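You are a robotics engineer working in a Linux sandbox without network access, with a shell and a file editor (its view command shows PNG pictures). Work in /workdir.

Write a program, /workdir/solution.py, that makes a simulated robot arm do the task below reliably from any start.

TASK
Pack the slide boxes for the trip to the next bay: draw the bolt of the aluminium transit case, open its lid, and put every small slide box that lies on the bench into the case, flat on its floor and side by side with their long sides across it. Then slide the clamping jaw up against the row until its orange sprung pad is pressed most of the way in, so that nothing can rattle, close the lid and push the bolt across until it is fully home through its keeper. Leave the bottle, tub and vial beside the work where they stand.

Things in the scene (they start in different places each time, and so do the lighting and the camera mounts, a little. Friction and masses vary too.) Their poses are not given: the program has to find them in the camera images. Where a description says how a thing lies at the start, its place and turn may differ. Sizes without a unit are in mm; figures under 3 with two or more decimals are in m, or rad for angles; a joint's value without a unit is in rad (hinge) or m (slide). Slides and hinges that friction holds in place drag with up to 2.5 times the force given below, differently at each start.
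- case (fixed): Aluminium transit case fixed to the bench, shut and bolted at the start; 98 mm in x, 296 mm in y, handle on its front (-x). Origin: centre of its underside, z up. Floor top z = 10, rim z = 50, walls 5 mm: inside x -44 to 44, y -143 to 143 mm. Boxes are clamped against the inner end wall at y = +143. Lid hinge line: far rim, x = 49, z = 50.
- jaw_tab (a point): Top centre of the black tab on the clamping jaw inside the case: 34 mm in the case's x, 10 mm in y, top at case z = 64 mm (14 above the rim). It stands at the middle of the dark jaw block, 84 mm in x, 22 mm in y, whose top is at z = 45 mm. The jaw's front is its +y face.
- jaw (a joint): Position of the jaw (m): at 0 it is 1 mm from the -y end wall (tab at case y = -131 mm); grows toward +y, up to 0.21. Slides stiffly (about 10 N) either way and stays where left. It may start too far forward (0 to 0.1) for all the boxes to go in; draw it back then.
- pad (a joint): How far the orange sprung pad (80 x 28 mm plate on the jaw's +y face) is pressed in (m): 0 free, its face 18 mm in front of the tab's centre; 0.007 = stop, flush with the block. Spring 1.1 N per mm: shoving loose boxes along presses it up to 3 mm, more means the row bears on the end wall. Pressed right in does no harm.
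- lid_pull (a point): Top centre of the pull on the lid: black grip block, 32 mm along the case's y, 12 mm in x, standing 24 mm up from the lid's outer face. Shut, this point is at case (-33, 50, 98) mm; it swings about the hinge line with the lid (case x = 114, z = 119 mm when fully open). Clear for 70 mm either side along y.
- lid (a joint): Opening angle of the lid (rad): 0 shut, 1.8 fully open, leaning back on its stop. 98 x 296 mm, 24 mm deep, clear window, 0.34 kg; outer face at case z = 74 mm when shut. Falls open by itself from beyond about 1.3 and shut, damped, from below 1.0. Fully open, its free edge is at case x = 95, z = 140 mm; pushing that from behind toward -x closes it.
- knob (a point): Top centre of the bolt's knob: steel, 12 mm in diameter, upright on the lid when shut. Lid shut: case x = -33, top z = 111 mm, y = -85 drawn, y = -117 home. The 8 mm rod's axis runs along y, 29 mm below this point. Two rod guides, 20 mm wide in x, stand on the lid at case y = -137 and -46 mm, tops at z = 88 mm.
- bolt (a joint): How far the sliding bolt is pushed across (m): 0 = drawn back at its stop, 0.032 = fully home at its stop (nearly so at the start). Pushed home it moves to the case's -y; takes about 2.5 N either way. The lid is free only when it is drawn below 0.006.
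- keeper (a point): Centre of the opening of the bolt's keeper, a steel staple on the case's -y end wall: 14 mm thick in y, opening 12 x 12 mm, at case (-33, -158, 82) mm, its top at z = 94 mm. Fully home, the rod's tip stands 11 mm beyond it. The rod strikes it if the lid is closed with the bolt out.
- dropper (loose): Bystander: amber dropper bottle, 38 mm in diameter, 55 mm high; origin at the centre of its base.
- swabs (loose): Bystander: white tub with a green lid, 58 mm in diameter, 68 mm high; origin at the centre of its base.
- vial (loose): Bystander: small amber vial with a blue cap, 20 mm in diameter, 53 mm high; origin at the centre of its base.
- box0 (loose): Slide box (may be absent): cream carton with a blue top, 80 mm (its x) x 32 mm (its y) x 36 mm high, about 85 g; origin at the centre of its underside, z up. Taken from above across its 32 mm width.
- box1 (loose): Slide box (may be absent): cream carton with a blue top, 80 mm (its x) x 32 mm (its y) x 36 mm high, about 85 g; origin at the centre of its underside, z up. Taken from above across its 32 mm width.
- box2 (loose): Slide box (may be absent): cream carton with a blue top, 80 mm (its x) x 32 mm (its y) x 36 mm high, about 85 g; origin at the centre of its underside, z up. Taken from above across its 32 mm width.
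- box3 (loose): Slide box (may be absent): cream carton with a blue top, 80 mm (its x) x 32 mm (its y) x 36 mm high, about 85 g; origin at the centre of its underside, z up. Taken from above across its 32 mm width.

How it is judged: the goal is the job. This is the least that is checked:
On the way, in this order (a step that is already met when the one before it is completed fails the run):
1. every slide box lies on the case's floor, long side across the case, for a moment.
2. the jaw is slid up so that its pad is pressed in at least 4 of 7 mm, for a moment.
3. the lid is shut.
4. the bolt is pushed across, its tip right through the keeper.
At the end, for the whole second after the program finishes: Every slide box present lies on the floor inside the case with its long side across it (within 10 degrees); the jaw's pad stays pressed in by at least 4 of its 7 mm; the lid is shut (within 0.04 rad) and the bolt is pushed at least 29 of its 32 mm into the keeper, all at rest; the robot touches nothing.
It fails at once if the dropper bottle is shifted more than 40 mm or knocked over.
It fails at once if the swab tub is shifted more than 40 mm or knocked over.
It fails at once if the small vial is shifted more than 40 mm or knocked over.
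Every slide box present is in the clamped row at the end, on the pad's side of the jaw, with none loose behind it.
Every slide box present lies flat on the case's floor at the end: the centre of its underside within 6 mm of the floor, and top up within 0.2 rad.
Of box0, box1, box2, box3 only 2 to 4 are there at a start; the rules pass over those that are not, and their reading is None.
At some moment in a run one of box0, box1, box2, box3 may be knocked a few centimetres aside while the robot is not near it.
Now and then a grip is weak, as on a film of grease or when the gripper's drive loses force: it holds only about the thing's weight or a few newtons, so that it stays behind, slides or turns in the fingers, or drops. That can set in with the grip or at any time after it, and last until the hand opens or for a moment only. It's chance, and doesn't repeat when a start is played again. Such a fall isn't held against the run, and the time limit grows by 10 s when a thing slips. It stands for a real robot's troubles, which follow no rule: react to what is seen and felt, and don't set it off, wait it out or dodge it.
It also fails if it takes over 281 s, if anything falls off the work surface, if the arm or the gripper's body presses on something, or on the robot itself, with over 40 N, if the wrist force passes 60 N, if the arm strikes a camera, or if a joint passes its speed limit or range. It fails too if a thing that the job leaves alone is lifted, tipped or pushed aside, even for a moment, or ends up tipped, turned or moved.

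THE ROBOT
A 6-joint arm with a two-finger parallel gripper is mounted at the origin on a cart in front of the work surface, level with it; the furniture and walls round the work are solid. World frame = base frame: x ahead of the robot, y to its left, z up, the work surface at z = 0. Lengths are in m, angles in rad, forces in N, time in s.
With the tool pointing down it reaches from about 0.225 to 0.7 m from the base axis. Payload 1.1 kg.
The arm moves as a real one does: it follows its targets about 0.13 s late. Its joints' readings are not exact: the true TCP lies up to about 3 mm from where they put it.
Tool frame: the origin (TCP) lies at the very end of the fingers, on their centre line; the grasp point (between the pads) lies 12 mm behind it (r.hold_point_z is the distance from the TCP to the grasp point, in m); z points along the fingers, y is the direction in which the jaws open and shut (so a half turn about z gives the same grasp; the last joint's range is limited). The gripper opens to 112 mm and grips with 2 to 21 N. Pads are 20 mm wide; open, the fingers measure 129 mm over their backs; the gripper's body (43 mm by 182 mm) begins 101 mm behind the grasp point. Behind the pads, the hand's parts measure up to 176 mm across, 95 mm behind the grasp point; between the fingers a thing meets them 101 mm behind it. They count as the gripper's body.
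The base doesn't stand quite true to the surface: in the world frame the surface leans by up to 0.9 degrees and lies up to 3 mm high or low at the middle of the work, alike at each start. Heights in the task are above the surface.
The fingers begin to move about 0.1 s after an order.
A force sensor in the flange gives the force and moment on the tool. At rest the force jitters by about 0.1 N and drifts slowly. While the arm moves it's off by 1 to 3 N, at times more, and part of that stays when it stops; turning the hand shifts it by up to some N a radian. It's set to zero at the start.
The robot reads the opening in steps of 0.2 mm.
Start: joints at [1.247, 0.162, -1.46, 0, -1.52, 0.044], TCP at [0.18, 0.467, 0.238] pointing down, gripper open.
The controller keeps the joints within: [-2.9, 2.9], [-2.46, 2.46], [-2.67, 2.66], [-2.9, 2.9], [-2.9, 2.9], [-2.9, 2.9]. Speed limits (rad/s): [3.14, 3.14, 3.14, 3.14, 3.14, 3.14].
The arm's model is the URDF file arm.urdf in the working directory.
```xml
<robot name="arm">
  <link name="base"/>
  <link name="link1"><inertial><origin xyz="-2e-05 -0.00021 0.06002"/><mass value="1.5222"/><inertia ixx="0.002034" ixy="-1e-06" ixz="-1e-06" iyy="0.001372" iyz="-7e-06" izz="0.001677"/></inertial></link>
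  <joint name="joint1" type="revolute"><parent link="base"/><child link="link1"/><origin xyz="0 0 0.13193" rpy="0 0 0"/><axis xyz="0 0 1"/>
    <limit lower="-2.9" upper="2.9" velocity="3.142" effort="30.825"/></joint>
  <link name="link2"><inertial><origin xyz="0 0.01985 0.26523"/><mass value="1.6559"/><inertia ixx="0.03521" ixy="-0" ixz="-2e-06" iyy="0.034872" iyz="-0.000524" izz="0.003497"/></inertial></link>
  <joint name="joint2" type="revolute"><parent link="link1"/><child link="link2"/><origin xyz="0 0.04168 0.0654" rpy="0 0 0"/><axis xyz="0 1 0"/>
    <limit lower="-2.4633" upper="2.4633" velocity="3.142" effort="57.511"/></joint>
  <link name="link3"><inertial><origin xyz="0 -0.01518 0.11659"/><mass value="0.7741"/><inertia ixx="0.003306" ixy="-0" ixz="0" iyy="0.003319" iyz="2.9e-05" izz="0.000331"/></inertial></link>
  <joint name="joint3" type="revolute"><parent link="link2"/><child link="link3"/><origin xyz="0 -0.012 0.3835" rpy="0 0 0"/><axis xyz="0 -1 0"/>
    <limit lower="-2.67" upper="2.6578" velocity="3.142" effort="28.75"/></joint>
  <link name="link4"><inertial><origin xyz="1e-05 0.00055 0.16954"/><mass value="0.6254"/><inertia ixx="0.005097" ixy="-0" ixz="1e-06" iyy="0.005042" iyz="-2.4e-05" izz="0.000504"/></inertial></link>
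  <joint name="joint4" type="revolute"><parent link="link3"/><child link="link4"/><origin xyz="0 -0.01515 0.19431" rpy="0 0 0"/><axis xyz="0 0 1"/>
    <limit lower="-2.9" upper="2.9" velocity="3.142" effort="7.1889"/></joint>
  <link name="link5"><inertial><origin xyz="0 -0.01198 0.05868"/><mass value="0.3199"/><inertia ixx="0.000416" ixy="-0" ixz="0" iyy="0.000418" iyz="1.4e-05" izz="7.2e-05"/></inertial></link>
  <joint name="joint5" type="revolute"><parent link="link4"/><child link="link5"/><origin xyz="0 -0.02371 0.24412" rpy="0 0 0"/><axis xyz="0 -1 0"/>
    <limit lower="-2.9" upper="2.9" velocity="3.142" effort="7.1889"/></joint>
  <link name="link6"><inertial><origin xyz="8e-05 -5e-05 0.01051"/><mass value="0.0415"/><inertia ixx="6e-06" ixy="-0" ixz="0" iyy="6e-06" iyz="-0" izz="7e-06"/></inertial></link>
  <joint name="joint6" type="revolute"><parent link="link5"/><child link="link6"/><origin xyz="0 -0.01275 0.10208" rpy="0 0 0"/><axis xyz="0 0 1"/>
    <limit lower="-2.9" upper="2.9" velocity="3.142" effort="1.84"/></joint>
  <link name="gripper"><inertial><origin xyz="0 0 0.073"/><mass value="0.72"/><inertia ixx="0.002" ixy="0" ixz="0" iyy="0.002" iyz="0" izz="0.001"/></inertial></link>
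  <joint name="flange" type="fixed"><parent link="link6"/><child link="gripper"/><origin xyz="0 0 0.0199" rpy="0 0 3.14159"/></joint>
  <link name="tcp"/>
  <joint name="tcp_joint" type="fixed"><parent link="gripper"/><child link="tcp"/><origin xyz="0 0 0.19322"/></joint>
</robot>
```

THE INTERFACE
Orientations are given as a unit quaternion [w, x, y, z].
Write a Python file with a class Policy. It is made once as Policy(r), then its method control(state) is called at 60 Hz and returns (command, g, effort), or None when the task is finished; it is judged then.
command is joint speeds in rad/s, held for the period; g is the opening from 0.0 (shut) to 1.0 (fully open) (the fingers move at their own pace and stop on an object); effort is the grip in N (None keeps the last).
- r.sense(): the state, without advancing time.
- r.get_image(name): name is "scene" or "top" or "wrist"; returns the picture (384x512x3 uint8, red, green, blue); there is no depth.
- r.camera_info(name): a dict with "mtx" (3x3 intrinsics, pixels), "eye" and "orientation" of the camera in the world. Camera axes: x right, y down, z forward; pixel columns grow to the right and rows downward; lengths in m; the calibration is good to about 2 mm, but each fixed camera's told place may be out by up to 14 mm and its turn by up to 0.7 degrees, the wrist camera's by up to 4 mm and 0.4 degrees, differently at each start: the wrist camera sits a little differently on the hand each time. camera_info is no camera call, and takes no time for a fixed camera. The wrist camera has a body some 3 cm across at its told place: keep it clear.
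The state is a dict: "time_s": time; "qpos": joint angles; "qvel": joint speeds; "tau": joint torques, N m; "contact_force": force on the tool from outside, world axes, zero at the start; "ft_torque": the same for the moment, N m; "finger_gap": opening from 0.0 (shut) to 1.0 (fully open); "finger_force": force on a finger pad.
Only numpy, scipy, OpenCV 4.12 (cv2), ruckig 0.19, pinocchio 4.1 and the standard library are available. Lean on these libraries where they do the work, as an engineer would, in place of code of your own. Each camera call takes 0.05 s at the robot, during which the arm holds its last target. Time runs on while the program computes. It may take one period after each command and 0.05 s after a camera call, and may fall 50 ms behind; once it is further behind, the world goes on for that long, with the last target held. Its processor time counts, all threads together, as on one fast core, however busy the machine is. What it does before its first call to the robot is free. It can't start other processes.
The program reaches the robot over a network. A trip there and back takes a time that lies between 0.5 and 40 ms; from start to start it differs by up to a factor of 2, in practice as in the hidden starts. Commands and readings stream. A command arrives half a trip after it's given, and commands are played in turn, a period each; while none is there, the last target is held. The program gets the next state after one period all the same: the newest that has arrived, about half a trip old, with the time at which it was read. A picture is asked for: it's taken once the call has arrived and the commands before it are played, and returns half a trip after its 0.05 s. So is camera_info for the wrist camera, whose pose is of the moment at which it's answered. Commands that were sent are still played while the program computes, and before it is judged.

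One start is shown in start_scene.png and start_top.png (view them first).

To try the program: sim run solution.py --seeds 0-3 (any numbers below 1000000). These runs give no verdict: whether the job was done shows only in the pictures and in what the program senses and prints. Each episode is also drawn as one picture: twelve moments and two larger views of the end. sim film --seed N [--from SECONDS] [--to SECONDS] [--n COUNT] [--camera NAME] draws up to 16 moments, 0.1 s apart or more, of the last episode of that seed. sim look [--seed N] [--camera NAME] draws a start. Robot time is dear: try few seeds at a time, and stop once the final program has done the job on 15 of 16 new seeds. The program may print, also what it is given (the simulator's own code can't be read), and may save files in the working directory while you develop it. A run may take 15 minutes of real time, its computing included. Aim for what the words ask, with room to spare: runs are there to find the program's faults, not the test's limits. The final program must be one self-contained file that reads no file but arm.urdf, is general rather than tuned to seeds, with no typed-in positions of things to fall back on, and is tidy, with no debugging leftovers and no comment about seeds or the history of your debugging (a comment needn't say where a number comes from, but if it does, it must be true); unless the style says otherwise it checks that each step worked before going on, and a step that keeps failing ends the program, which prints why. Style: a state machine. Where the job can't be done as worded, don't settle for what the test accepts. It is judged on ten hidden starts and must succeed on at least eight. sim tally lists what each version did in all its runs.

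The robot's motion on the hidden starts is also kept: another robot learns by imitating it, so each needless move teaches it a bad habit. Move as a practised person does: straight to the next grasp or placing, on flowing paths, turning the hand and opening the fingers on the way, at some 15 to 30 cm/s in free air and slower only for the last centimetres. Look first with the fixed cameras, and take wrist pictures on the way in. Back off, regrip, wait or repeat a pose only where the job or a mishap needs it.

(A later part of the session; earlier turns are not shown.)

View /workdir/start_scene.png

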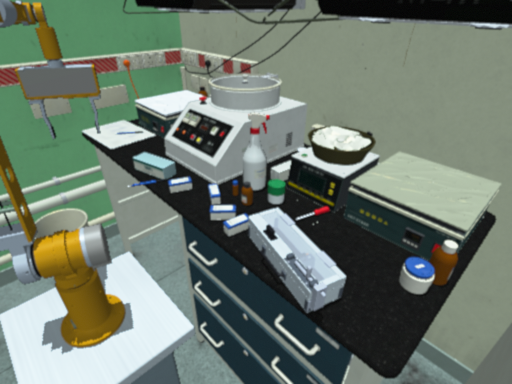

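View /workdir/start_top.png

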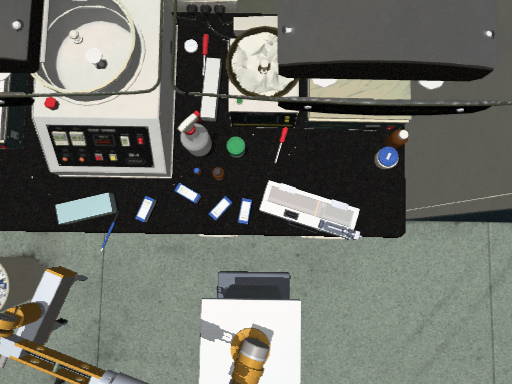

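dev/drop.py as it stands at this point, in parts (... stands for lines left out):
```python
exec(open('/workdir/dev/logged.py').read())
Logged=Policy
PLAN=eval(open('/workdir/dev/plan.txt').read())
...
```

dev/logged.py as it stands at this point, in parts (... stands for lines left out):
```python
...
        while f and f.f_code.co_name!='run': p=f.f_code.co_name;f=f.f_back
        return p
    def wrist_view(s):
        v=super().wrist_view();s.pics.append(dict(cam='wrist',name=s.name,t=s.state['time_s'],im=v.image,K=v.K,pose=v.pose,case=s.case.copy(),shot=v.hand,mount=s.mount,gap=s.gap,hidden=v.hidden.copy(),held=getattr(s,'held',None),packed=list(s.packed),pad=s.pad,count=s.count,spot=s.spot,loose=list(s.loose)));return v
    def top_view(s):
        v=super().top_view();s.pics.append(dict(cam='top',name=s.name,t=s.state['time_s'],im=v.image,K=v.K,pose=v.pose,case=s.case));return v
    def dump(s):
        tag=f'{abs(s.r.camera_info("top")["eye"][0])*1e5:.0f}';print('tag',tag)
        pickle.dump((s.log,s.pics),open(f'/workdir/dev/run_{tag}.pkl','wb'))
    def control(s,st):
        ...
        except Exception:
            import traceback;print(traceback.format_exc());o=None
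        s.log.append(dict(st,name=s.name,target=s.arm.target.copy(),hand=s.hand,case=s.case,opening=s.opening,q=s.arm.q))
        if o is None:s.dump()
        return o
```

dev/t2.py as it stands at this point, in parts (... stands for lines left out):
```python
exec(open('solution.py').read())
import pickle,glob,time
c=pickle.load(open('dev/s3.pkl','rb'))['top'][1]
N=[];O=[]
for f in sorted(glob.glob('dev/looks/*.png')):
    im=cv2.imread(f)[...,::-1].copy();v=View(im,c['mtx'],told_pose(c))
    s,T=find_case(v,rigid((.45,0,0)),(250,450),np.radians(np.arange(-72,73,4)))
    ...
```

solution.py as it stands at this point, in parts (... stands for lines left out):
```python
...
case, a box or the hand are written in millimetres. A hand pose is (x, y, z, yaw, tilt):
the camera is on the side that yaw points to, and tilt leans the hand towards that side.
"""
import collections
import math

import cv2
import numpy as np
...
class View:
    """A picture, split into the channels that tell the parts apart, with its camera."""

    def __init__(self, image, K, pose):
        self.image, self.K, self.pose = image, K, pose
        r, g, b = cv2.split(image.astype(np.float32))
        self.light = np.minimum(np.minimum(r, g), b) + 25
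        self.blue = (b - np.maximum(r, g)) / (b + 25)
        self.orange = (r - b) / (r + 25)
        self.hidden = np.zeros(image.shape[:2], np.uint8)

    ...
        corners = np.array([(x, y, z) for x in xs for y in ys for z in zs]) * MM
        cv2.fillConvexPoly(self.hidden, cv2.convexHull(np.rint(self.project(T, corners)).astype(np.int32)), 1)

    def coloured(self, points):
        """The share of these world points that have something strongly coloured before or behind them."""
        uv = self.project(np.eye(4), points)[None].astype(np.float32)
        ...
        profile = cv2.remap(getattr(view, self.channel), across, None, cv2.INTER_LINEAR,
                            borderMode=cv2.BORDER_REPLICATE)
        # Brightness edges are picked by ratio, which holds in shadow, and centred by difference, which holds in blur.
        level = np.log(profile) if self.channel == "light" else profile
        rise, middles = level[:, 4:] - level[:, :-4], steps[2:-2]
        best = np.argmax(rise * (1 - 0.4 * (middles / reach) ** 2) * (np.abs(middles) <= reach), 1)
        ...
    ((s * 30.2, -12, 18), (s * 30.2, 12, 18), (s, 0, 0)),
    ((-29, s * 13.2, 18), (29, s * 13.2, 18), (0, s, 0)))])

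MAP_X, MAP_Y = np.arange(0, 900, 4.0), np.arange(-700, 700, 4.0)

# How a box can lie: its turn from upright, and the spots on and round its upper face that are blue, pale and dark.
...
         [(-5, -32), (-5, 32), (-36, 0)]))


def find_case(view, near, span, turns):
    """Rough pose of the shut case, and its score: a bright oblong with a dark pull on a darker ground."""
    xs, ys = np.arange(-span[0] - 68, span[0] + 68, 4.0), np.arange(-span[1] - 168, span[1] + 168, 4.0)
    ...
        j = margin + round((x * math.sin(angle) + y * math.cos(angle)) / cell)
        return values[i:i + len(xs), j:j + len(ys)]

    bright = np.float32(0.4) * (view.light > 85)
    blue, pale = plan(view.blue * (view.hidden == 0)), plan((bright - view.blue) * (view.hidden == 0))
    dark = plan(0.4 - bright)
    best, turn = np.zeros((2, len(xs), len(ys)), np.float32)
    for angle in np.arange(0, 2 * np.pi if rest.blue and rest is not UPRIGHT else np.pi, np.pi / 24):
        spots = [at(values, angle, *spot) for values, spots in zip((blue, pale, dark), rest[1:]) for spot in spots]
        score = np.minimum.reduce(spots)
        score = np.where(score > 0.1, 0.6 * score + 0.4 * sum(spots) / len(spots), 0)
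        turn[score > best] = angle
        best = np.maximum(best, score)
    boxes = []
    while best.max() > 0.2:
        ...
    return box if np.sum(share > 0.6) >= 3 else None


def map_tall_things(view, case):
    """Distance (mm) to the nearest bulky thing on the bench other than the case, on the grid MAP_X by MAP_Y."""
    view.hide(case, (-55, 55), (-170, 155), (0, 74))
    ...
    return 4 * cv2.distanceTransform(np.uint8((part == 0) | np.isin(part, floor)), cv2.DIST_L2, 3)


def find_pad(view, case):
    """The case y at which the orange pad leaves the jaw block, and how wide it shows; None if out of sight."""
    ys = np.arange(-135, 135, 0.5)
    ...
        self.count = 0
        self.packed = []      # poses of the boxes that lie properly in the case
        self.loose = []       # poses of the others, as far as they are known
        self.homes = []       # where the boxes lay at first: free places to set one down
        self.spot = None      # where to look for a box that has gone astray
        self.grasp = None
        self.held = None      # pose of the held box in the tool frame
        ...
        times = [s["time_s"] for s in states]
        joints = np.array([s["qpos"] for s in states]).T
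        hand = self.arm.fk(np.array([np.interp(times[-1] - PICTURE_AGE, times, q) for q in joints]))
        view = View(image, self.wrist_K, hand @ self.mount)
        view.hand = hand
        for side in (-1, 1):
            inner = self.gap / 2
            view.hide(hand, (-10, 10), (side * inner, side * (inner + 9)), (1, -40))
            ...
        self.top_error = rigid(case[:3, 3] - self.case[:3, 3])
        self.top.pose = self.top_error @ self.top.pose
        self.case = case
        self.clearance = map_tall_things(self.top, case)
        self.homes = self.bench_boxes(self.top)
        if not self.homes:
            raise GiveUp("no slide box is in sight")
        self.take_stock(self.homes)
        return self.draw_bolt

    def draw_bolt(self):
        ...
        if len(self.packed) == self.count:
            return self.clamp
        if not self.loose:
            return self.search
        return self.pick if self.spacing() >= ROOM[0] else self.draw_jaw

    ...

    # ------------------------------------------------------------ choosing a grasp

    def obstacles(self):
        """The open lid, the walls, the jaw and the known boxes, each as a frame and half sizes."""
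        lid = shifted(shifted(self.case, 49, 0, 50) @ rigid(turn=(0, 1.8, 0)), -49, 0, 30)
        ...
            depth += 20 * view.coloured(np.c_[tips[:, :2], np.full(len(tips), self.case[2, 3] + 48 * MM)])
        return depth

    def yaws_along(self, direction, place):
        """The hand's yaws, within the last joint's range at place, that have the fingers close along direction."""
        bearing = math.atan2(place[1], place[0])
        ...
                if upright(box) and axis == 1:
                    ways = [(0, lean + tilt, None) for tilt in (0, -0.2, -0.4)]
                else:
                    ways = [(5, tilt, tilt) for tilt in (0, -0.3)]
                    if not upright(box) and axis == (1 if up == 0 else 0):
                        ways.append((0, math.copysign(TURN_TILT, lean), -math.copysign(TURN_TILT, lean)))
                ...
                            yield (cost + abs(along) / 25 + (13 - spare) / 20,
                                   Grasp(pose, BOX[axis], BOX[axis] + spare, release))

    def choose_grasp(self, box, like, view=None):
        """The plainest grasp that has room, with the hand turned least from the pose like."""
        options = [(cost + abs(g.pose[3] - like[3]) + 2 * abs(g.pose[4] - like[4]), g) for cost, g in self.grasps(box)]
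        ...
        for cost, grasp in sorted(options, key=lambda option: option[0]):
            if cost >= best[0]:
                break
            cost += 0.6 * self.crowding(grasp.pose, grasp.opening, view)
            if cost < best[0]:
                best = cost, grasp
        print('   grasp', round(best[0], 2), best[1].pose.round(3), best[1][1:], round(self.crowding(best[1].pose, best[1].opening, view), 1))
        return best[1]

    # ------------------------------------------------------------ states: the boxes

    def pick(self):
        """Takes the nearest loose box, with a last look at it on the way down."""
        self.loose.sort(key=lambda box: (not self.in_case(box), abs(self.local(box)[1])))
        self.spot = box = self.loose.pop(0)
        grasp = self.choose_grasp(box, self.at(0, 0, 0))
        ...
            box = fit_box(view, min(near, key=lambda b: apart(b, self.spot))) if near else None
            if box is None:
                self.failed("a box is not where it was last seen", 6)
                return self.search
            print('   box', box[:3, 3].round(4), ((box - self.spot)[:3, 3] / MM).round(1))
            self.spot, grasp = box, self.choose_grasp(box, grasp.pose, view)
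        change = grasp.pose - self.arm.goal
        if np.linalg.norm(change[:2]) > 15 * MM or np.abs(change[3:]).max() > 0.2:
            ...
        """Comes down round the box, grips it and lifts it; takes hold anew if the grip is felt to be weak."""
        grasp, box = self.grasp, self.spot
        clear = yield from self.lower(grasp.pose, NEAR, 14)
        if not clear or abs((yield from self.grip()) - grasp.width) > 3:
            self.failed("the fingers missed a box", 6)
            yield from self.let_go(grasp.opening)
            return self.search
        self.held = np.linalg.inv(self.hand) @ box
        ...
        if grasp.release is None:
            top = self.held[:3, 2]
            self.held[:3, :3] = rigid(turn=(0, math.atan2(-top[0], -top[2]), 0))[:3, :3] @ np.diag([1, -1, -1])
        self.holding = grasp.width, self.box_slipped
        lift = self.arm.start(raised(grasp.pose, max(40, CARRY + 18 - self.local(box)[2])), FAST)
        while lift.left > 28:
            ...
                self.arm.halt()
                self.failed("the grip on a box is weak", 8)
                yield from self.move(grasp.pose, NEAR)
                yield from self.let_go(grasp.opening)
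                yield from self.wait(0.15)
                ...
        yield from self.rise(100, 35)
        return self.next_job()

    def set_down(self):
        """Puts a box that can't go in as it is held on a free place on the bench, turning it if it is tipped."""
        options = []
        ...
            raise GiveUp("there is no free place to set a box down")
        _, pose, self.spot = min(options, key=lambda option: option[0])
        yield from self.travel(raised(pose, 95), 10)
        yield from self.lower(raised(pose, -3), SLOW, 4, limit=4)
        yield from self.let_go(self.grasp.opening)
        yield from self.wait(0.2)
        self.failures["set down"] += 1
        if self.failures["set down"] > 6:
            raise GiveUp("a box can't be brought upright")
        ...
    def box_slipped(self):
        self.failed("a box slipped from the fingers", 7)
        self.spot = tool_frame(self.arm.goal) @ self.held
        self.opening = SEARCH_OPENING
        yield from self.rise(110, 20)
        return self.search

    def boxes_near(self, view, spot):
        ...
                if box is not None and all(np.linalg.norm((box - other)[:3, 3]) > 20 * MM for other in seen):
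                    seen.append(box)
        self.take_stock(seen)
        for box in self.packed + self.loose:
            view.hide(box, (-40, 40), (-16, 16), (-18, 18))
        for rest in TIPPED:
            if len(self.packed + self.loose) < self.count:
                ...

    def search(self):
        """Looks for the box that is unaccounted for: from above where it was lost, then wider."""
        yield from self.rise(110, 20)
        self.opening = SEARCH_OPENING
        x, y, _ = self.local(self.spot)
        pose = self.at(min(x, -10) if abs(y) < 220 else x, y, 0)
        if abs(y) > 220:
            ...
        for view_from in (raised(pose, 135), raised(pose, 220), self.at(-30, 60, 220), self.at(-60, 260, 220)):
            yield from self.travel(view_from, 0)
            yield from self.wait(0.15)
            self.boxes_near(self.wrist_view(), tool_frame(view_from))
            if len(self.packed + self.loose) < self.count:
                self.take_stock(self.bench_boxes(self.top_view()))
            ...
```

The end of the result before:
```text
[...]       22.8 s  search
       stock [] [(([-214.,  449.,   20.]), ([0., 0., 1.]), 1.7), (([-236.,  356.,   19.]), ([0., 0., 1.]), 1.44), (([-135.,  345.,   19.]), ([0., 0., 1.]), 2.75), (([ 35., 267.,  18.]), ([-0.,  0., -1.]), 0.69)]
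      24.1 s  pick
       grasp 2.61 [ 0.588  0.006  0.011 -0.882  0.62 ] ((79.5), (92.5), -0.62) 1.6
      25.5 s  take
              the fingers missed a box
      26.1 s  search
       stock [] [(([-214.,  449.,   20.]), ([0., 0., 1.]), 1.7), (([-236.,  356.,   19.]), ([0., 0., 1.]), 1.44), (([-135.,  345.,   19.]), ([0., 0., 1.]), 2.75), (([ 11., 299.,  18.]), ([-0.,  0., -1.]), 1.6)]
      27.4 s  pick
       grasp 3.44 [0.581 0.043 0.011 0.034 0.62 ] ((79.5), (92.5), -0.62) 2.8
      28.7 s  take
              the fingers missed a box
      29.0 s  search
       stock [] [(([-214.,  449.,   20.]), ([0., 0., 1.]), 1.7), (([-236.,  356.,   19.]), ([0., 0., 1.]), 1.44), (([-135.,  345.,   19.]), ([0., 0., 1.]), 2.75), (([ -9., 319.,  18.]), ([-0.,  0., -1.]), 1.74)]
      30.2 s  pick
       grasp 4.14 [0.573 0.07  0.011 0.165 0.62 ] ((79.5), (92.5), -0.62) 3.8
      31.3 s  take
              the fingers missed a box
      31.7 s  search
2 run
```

```bash
cd /workdir; ls -la dev/run_*; sim film --seed 132 --from 12.4 --to 23 --n 16 --camera wrist; sim film --seed 2 --from 12.4 --to 20 --n 16 --camera wrist; ls pics
```

```text
-rw-r--r-- 1 agent agent  9560993 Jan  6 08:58 dev/run_35029.pkl
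-rw-r--r-- 1 agent agent 15243842 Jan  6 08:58 dev/run_35341.pkl
-rw-r--r-- 1 agent agent  3501156 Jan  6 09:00 dev/run_36307.pkl
-rw-r--r-- 1 agent agent 10995607 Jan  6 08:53 dev/run_37001.pkl
-rw-r--r-- 1 agent agent  4285059 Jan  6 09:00 dev/run_37066.pkl
-rw-r--r-- 1 agent agent  4906096 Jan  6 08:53 dev/run_37388.pkl
-rw-r--r-- 1 agent agent  7354020 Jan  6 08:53 dev/run_37743.pkl
-rw-r--r-- 1 agent agent 12615023 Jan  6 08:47 dev/run_38006.pkl
-rw-r--r-- 1 agent agent 12008911 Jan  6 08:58 dev/run_38277.pkl
picture: /workdir/pics/part_0_132.png
picture: /workdir/pics/part_1_2.png
film_11_0.png
film_11_1.png
film_11_2.png
film_12_0.png
film_16_1.png
film_16_2.png
film_16_3.png
film_16_4.png
film_20_101.png
film_20_109.png
film_20_117.png
film_20_132.png
film_22_132.png
film_22_2.png
film_24_132.png
film_24_2.png
look_1.png
part_0_132.png
part_1_2.png
```

View /workdir/pics/part_0_132.png

View /workdir/pics/part_1_2.png

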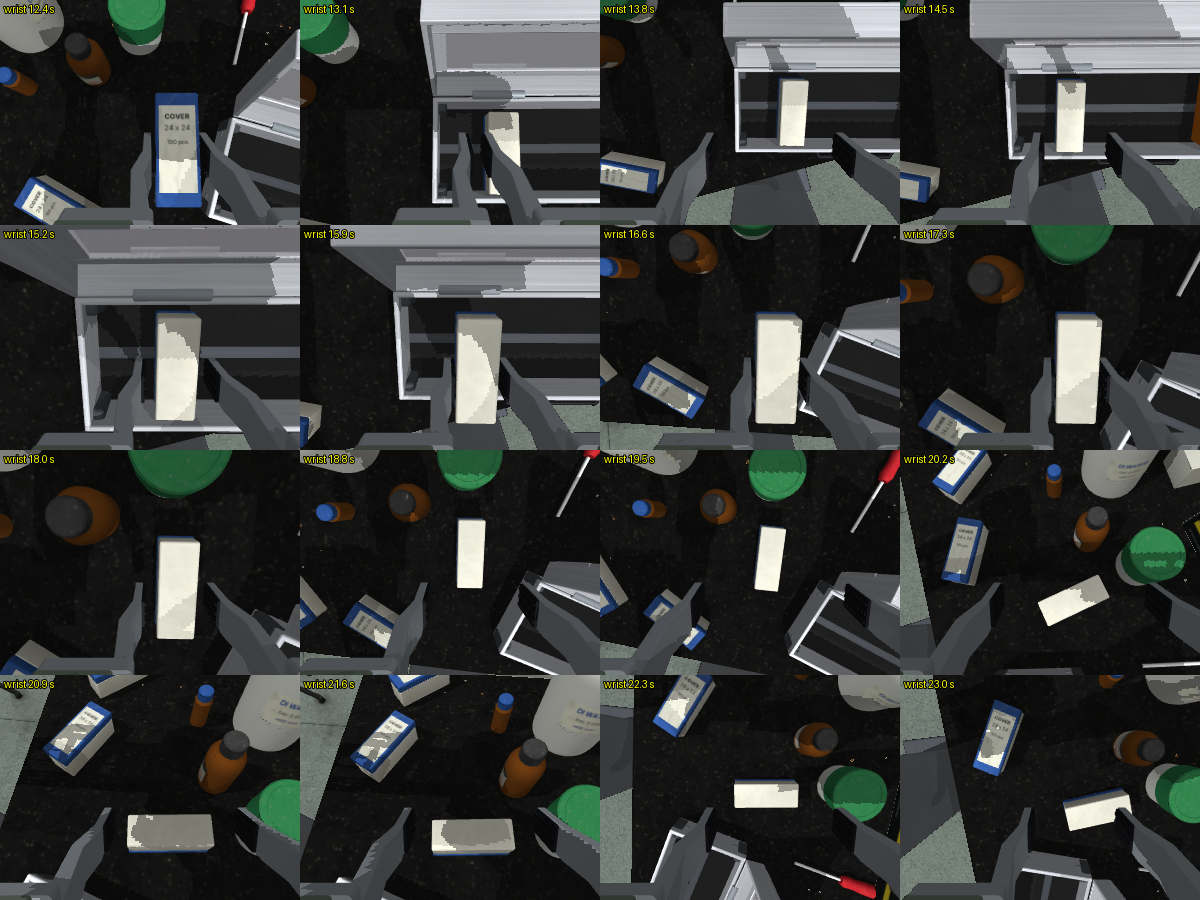

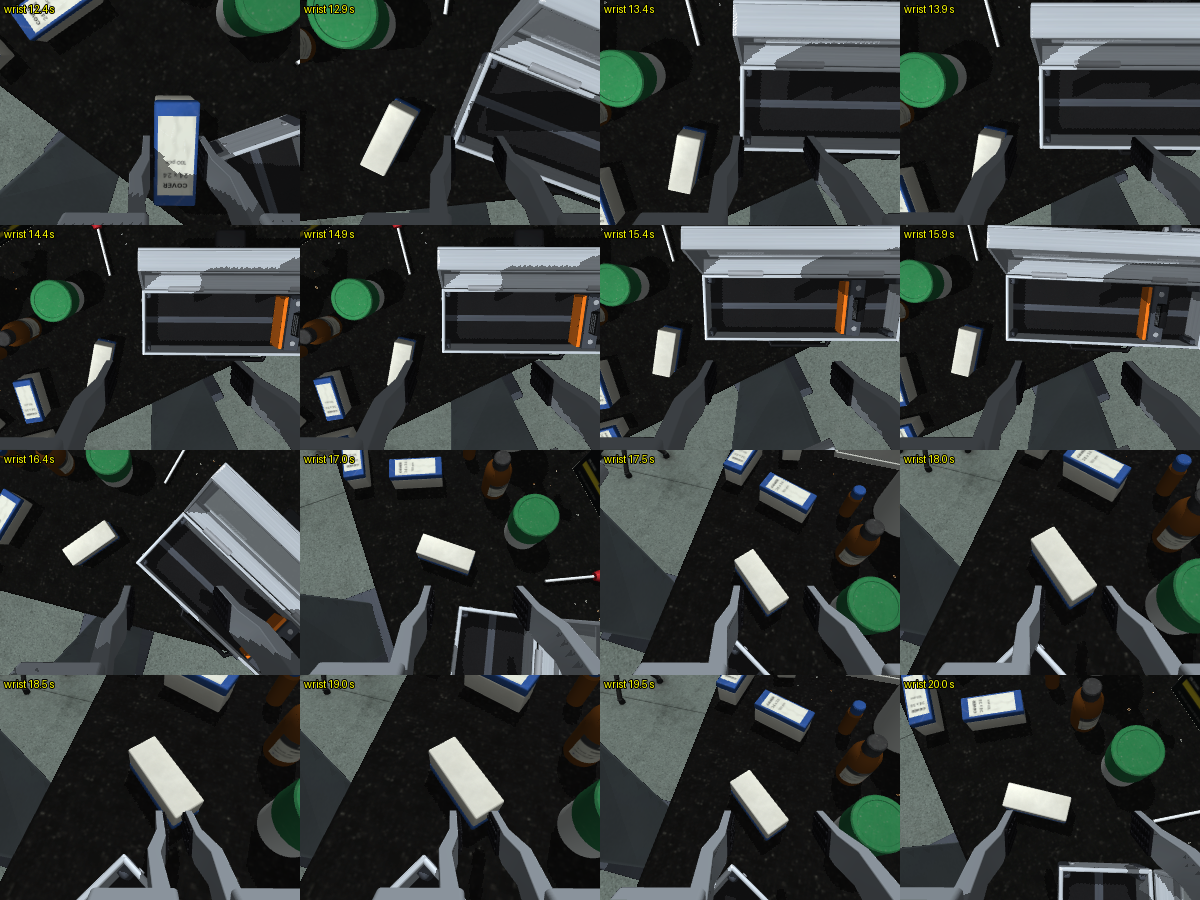

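```bash
cd /workdir; cat > dev/edit4.py <<'E'
exec(open('dev/ed.py').read())
between('    def coloured(','    def plan(','')
between('''        self.blue = (b''','''        self.orange''','''        self.value = np.maximum(np.maximum(r, g), b) + 25
        self.blue = (b - np.maximum(r, g)) / (b + 25)
''')
between('    def hide(','    def plan(','''    def paint(self, canvas, colour, T, xs, ys, zs):
        """Fills what a block with these bounds in the frame T covers in the picture."""
        corners = np.array(list(itertools.product(xs, ys, zs))) * MM
        cv2.fillConvexPoly(canvas, cv2.convexHull(np.rint(self.project(T, corners)).astype(np.int32)), colour)

    def hide(self, T, xs, ys, zs):
        """Marks what such a block covers as not to be trusted."""
        self.paint(self.hidden, 1, T, xs, ys, zs)

''')
rep('import collections\n','import collections\nimport itertools\n')
rep('''level = np.log(profile) if self.channel == "light" else profile''','''level = profile if self.channel == "blue" else np.log(profile)''')
rep('''        self.image, self.K, self.pose = image, K, pose
''','''        self.image, self.K, self.pose, self.hand = image, K, pose, hand
''')
rep('def __init__(self, image, K, pose):','def __init__(self, image, K, pose, hand=None):')
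rep('''hand @ self.mount)
        view.hand = hand
''','''hand @ self.mount, hand)
''')
between('MAP_X, MAP_Y =','def find_case(','''# How a box can lie: its turn from upright, the spots on its upper face that are blue and pale, and spots round it.
Rest = collections.namedtuple("Rest", "turn blue pale around")
UPRIGHT = Rest((0, 0, 0), [(x, y) for x in (-35, 35) for y in (-9, 9)],
               [(x, y) for x in (-22, 0, 22) for y in (-8, 8)], [])
AROUND = [(-50, 0), (50, 0), (-25, -27), (25, -27), (-25, 27), (25, 27)]
TIPPED = (Rest((-np.pi / 2, 0, 0), [(x, 14) for x in (-33, 0, 33)],
               [(x, y) for x in (-33, 0, 33) for y in (-12, 4)], AROUND),
          Rest((np.pi, 0, 0), [], [(x, y) for x in (-33, 0, 33) for y in (-10, 10)], AROUND),
          Rest((0, np.pi / 2, 0), [(14, -10), (14, 10)], [(x, y) for x in (-12, 4) for y in (-10, 10)],
               [(0, -27), (0, 27), (-29, 0), (29, 0)]))
CAP = 10                      # height in a box's frame at which its blue cap begins


''')
between('''    bright = np.float32(0.4)''','''        turn[score > best]''','''    bright = np.float32(0.4) * (view.light > 85)
    blue, pale = plan(view.blue * (view.hidden == 0)), plan((bright - view.blue) * (view.hidden == 0))
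    dark = plan(0.4 - bright)
    best, turn = np.zeros((2, len(xs), len(ys)), np.float32)
    for angle in np.arange(0, 2 * np.pi if rest.blue and rest.around else np.pi, np.pi / 24):
        face = [at(blue, angle, *spot) for spot in rest.blue] + [at(pale, angle, *spot) for spot in rest.pale]
        weakest = np.minimum.reduce(face)
        others = [at(dark, angle, *spot) for spot in rest.around] or face
        score = (weakest > 0.1) * (0.6 * weakest + 0.4 * sum(others) / len(others))
''')
between('def map_tall_things','def find_pad','''def fit_tipped_box(view, box):
    """Fits the outline of a box that has no label in sight; gives the pose and how like the picture it is, 0 to 1."""
    corners = np.array(list(itertools.product((-1, 1), repeat=3))) * BOX / 2
    ring = corners[cv2.convexHull(np.float32(view.project(box, corners * MM)), returnPoints=False)[:, 0]]
    outline = Edges("value", 0.15, 2, [(a, b, -(a + b) / np.linalg.norm(a + b))
                                       for a, b in zip(ring, np.roll(ring, 1, 0))])
    up = np.abs(box[2, :3])
    box, share = outline.fit(view, box, 6 - 4 * up, 0.01 + 0.12 * up, (10, 5, 2))
    drawn = np.zeros_like(view.hidden)
    eye = apply(np.linalg.inv(box), view.pose[:3, 3])[2] / MM
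    for colour, zs in ((1, (-18, CAP)), (2, (CAP, 18)))[::1 if eye > CAP else -1]:
        view.paint(drawn, colour, box, (-40, 40), (-16, 16), zs)
    if eye > 18:
        view.paint(drawn, 1, box, (-30, 30), (-13, 13), (18,))
    shown = np.where(view.blue > 0.17, 2, view.light > 65)
    likeness = np.sum((drawn == shown) & (drawn > 0) & (view.hidden == 0)) / max(np.count_nonzero(drawn), 1)
    return box, likeness * (0.6 + 0.4 * np.mean(share[outline.line]))


class BenchMap:
    """What stands on the bench besides the case and the boxes, from the top camera, as maps of distance (mm).

    tall: to bulky things, which may reach up to the hand. low: to any thing. free: to any thing or the bench's edge."""

    XS, YS = np.arange(0, 900, 4.0), np.arange(-700, 700, 4.0)

    def __init__(self, view, case, boxes):
        def disk(cells):
            return cv2.getStructuringElement(cv2.MORPH_ELLIPSE, (cells, cells))

        things = np.uint8((view.light > 90) | (view.value - view.light > 35))
        view.paint(things, 0, case, (-58, 58), (-182, 157), (0, 74))
        for box in boxes:
            view.paint(things, 0, box, (-47, 47), (-23, 23), (-18, 18))
        things = cv2.morphologyEx(view.plan(things, np.eye(4), self.XS, self.YS, 50), cv2.MORPH_OPEN, disk(3))
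        bulky = cv2.morphologyEx(things, cv2.MORPH_OPEN, disk(17))
        _, part = cv2.connectedComponents(bulky)
        floor = bulky & np.isin(part, part[np.hypot(self.XS[:, None], self.YS) < 250])
        bench = 1 - cv2.dilate(floor, disk(11))
        self.tall, self.low, self.free = (4 * cv2.distanceTransform(1 - mask, cv2.DIST_L2, 3)
                                          for mask in (bulky & bench, things & bench, things))

    def cell(self, points):
        return tuple(np.searchsorted(grid[:-1] + 2, points[..., k] / MM) for k, grid in enumerate((self.XS, self.YS)))


''')
rep('''        self.clearance = map_tall_things(self.top, case)
        self.homes = self.bench_boxes(self.top)
        if not self.homes:
            raise GiveUp("no slide box is in sight")
        self.take_stock(self.homes)
''','''        self.take_stock(self.bench_boxes(self.top))
        if not self.loose:
            raise GiveUp("no slide box is in sight")
        self.map = BenchMap(self.top, case, self.loose)
        self.front_line = min(T[0, 3] for T in [case, *self.loose])
''')
rep('''        self.homes = []       # where the boxes lay at first: free places to set one down
''','''        self.map = None
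        self.front_line = None  # world x beyond which there is sure to be bench
''')
between('    def obstacles(','    def yaws_along','''    def open_lid_block(self):
        return shifted(shifted(self.case, 49, 0, 50) @ rigid(turn=(0, 1.8, 0)), -49, 0, 30), (49, 148, 30)

    def obstacles(self):
        """The open lid, the jaw, the walls and the known boxes, each as a frame and half sizes."""
        return [self.open_lid_block(), (shifted(self.case, 0, self.pad - 14.5, 25), (42, 14.5, 25)),
                *((shifted(self.case, x, 0, 25), (2.5, 148, 25)) for x in (-46.5, 46.5)),
                *((shifted(self.case, 0, y, 25), (49, 2.5, 25)) for y in (-145.5, 145.5)),
                *((box, BOX / 2) for box in self.packed + self.loose)]

    def crowding(self, pose, opening):
        """How far (mm) the fingers, hand, camera and wrist at this pose would come within their margins of things."""
        fingers = [(x, side * (opening / 2 + y), z, 1) for x in (-9, -4.5, 0, 4.5, 9) for side in (-1, 1)
                   for y in (0, FINGER / 2, FINGER) for z in (0, -18, -36)]
        fingers += [(x, side * (opening / 2 + 14), -62, 1) for x in (-9, 9) for side in (-1, 1)]
        upper = [(x, y, z, 7) for x in (-22, 22) for y in np.linspace(-91, 91, 9) for z in (-107, -185)]
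        upper += [(*self.mount[:3, 3] / MM, 24), (0, 0, -230, 40), (0, 0, -310, 45)]
        parts = np.array(fingers + upper)
        points, margin = apply(tool_frame(pose), parts[:, :3] * MM), parts[:, 3]
        depth = sum(max(0, np.max(np.min(half - np.abs(apply(np.linalg.inv(frame), points)) / MM, 1) + margin))
                    for frame, half in self.obstacles())
        cell, n = self.map.cell(points), len(fingers)
        low = np.max(6 - self.map.low[cell][:n])
        tall = np.max((margin + 8 - self.map.tall[cell])[n:])
        # The map has no heights, so it counts for less with the hand upright, when only its top is over things.
        return depth + max(0, low) + max(0, tall) * (0.25 if abs(pose[4]) < 0.5 else 1.0)

''')
rep('def choose_grasp(self, box, like, view=None):','def choose_grasp(self, box, like):')
s=s.replace('grasp.opening, view)','grasp.opening)').replace('best[1].opening, view)','best[1].opening)').replace('grasp.pose, view)','grasp.pose)')
rep('''ways = [(5, tilt, tilt) for tilt in (0, -0.3)]''','''ways = [(6, tilt, tilt) for tilt in (0, -0.3)]''')
rep('''            cost += 0.6 * self.crowding(grasp.pose, grasp.opening)''','''            cost += (0.6 if grasp.release is None else 2.0) * self.crowding(grasp.pose, grasp.opening)''')
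rep('''(not self.in_case(box), abs(self.local(box)[1])))''','''(not self.in_case(box), not upright(box), abs(self.local(box)[1])))''')
rep('''"""Takes the nearest loose box, with a last look at it on the way down."""''','''"""Goes to the nearest box, with a last look on the way down. Tipped ones wait until the bench is clear."""''')
rep('''abs((yield from self.grip()) - grasp.width) > 3:''','''abs((yield from self.grip()) - grasp.width) > (3 if upright(box) else 6):''')
rep('self.holding = grasp.width, self.box_slipped','self.holding = self.gap, self.box_slipped')
between('    def set_down(','''        yield from self.lower(raised(pose, -3)''','''    def free_place(self):
        """The nearest place on the bench beside the case that has room all round for turning a box."""
        places = np.array(list(itertools.product(np.arange(self.front_line, 0.6, 0.01), np.arange(-0.5, 0.5, 0.01), [0])))
        room = np.minimum(self.map.free[self.map.cell(places)], apply(np.linalg.inv(self.case), places)[:, 1] / MM - 170)
        for box in self.loose:
            room = np.minimum(room, np.hypot(*(places - box[:3, 3])[:, :2].T) / MM - 43)
        way = np.hypot(*(places - self.arm.goal[:3])[:, :2].T) / MM
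        return places[np.argmax(np.minimum(room, 85) - 0.04 * way)] + [0, 0, self.case[2, 3]]

    def set_down(self):
        """Puts a box that can't go in as it is held on the bench; a tipped one is turned a quarter on the way."""
        self.failed("a box has to be set down and taken anew", 8)
        place = self.free_place()
        bearing = math.atan2(place[1], place[0])

        def option(yaw):
            pose = np.r_[0, 0, 0, yaw, self.grasp.release]
            box = tool_frame(pose) @ self.held
            pose[:3] = place - box[:3, 3] + [0, 0, extent(box, np.array([0, 0, 1])) * MM]
            faces_away = max(0, box[:2, 2] @ place[:2] / np.linalg.norm(place[:2]))
            return 2 * self.crowding(pose, self.grasp.opening) + abs(yaw - self.arm.goal[3]) + 3 * faces_away, pose

        _, pose = min(map(option, bearing + np.linspace(-2.3, 2.3, 13)), key=lambda o: o[0])
        print('   set', place.round(3), pose.round(2), _, self.crowding(pose, self.grasp.opening))
        self.spot = rigid(place)
        yield from self.travel(raised(pose, 95), 10)
''')
rep('yield from self.lower(raised(pose, -3), SLOW, 4, limit=4)','yield from self.lower(raised(pose, -8), SLOW, 2, limit=3.5)')
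between('''        self.failures["set down"] += 1''','''        return self.search''','')
rep('''        self.opening = SEARCH_OPENING
        yield from self.rise(110, 20)
        return''','''        yield from self.rise(110, 20)
        return''')
between('''        for box in self.packed + self.loose:
            view.hide''','''        print('   stock\'''','''        if len(self.packed + self.loose) == self.count:
            return
        lid, half = self.open_lid_block()
        view.hide(lid, (-half[0], half[0] - 8), (-half[1], half[1]), (-half[2], half[2]))
        for box in self.packed + self.loose:
            view.hide(box, (-40, 40), (-16, 16), (-18, 18))
        fits = [fit_tipped_box(view, box) for rest in TIPPED for base in (0, FLOOR, FLOOR + 36)
                for box in find_boxes(view, T, grid, grid, base, rest)
                if (self.in_case(box) if base else self.on_bench(box))]
        box, likeness = max(fits, key=lambda fit: fit[1], default=(None, 0))
        print('   tipped', len(fits), sorted(round(f[1], 2) for f in fits)[-4:])
        if likeness > 0.7:
            self.loose.append(box)
''')
rep('''    def take_stock(''','''    def on_bench(self, box):
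        return not self.in_case(box) and self.map.free[self.map.cell(box[:3, 3])] > 8

    def take_stock(''')
between('''        x, y, _ = self.local(self.spot)''','''            yield from self.wait(0.15)
            self.boxes_near''','''        x, y, _ = self.local(self.spot)
        yaw = self.arm.goal[3] if abs(y) > 220 else heading(self.case)
        spot = np.r_[self.at(x if abs(y) > 220 else min(x, 0), y, 0)[:3], yaw, 0]
        back = np.array([math.cos(yaw), math.sin(yaw), 0, 0, 0]) * MM
        for view_from in (raised(spot, 135) - 25 * back, raised(spot, 210) - 70 * back,
                          self.at(-50, 50, 210), self.at(-100, 260, 210)):
            yield from self.travel(view_from, 0)
''')
rep('self.boxes_near(self.wrist_view(), tool_frame(view_from))','self.boxes_near(self.wrist_view(), shifted(tool_frame(view_from), 40))')
save()
E
python3 dev/edit4.py
python3 - <<'E'
s=open('/workdir/dev/logged.py').read()
s=s.replace("        if o is None:s.dump()","        if o is None:s.dump()\n        elif s.name=='search' and s.pics[-1]['t']==st['time_s']:s.dump(0)")
s=s.replace("def dump(s):","def dump(s,say=1):").replace(";print('tag',tag)",";say and print('tag',tag)").replace("spot=s.spot","spot=s.spot,map=None if s.map is None else s.map.__dict__")
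open('/workdir/dev/logged.py','w').write(s)
E
cat > dev/t2.py <<'E'
exec(open('solution.py').read())
import pickle,glob,time
c=pickle.load(open('dev/s3.pkl','rb'))['top'][1]
N=[];O=[]
for f in sorted(glob.glob('dev/looks/*.png')):
    im=cv2.imread(f)[...,::-1].copy();v=View(im,c['mtx'],told_pose(c))
    s,T=find_case(v,rigid((.45,0,0)),(250,450),np.radians(np.arange(-72,73,4)));T,_=LID.fit(v,T,(10,10,0),(0,0,.05),(4,2))
    B=find_boxes(v,np.eye(4),np.arange(200,720,3.),np.arange(-600,600,3.),0);t=time.time()
    N.append(len(B));m=BenchMap(v,T,B);t=time.time()-t
    o=v.plan(im,np.eye(4),m.XS,m.YS,50)[...,::-1]//2;o[m.free==0]+=np.uint8([100,0,0]);o[m.low==0]+=np.uint8([0,100,0]);o[m.tall==0]+=np.uint8([0,0,120]);O.append(o[75:185,70:300][::-1,::-1])
print(N,t)
print([2,2,4,3,2,3,2,2,2,4,4,3,4,4,4,4,4,3,2,2,2,3,3,3,3,3,4,2,3,3,2,4,4,3,4,2,2,3,3,3,4,4,4,3,3,4,4,4,4,4,4,2,2,2,3,3,4,3,3,2])
cv2.imwrite('dev/W.png',cv2.resize(np.vstack([np.hstack(O[i:i+6]) for i in range(0,60,6)]),None,fx=1.4,fy=1.4))
E
python3 dev/t2.py
```

View /workdir/dev/W.png

```text
[2, 2, 4, 3, 2, 3, 2, 2, 2, 4, 4, 3, 4, 4, 4, 4, 4, 3, 2, 2, 2, 3, 3, 3, 3, 3, 4, 2, 3, 3, 2, 4, 4, 3, 4, 2, 2, 3, 3, 3, 4, 4, 4, 3, 3, 4, 4, 4, 4, 4, 4, 2, 2, 2, 3, 3, 4, 3, 3, 2] 0.004037380218505859
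[2, 2, 4, 3, 2, 3, 2, 2, 2, 4, 4, 3, 4, 4, 4, 4, 4, 3, 2, 2, 2, 3, 3, 3, 3, 3, 4, 2, 3, 3, 2, 4, 4, 3, 4, 2, 2, 3, 3, 3, 4, 4, 4, 3, 3, 4, 4, 4, 4, 4, 4, 2, 2, 2, 3, 3, 4, 3, 3, 2]
```

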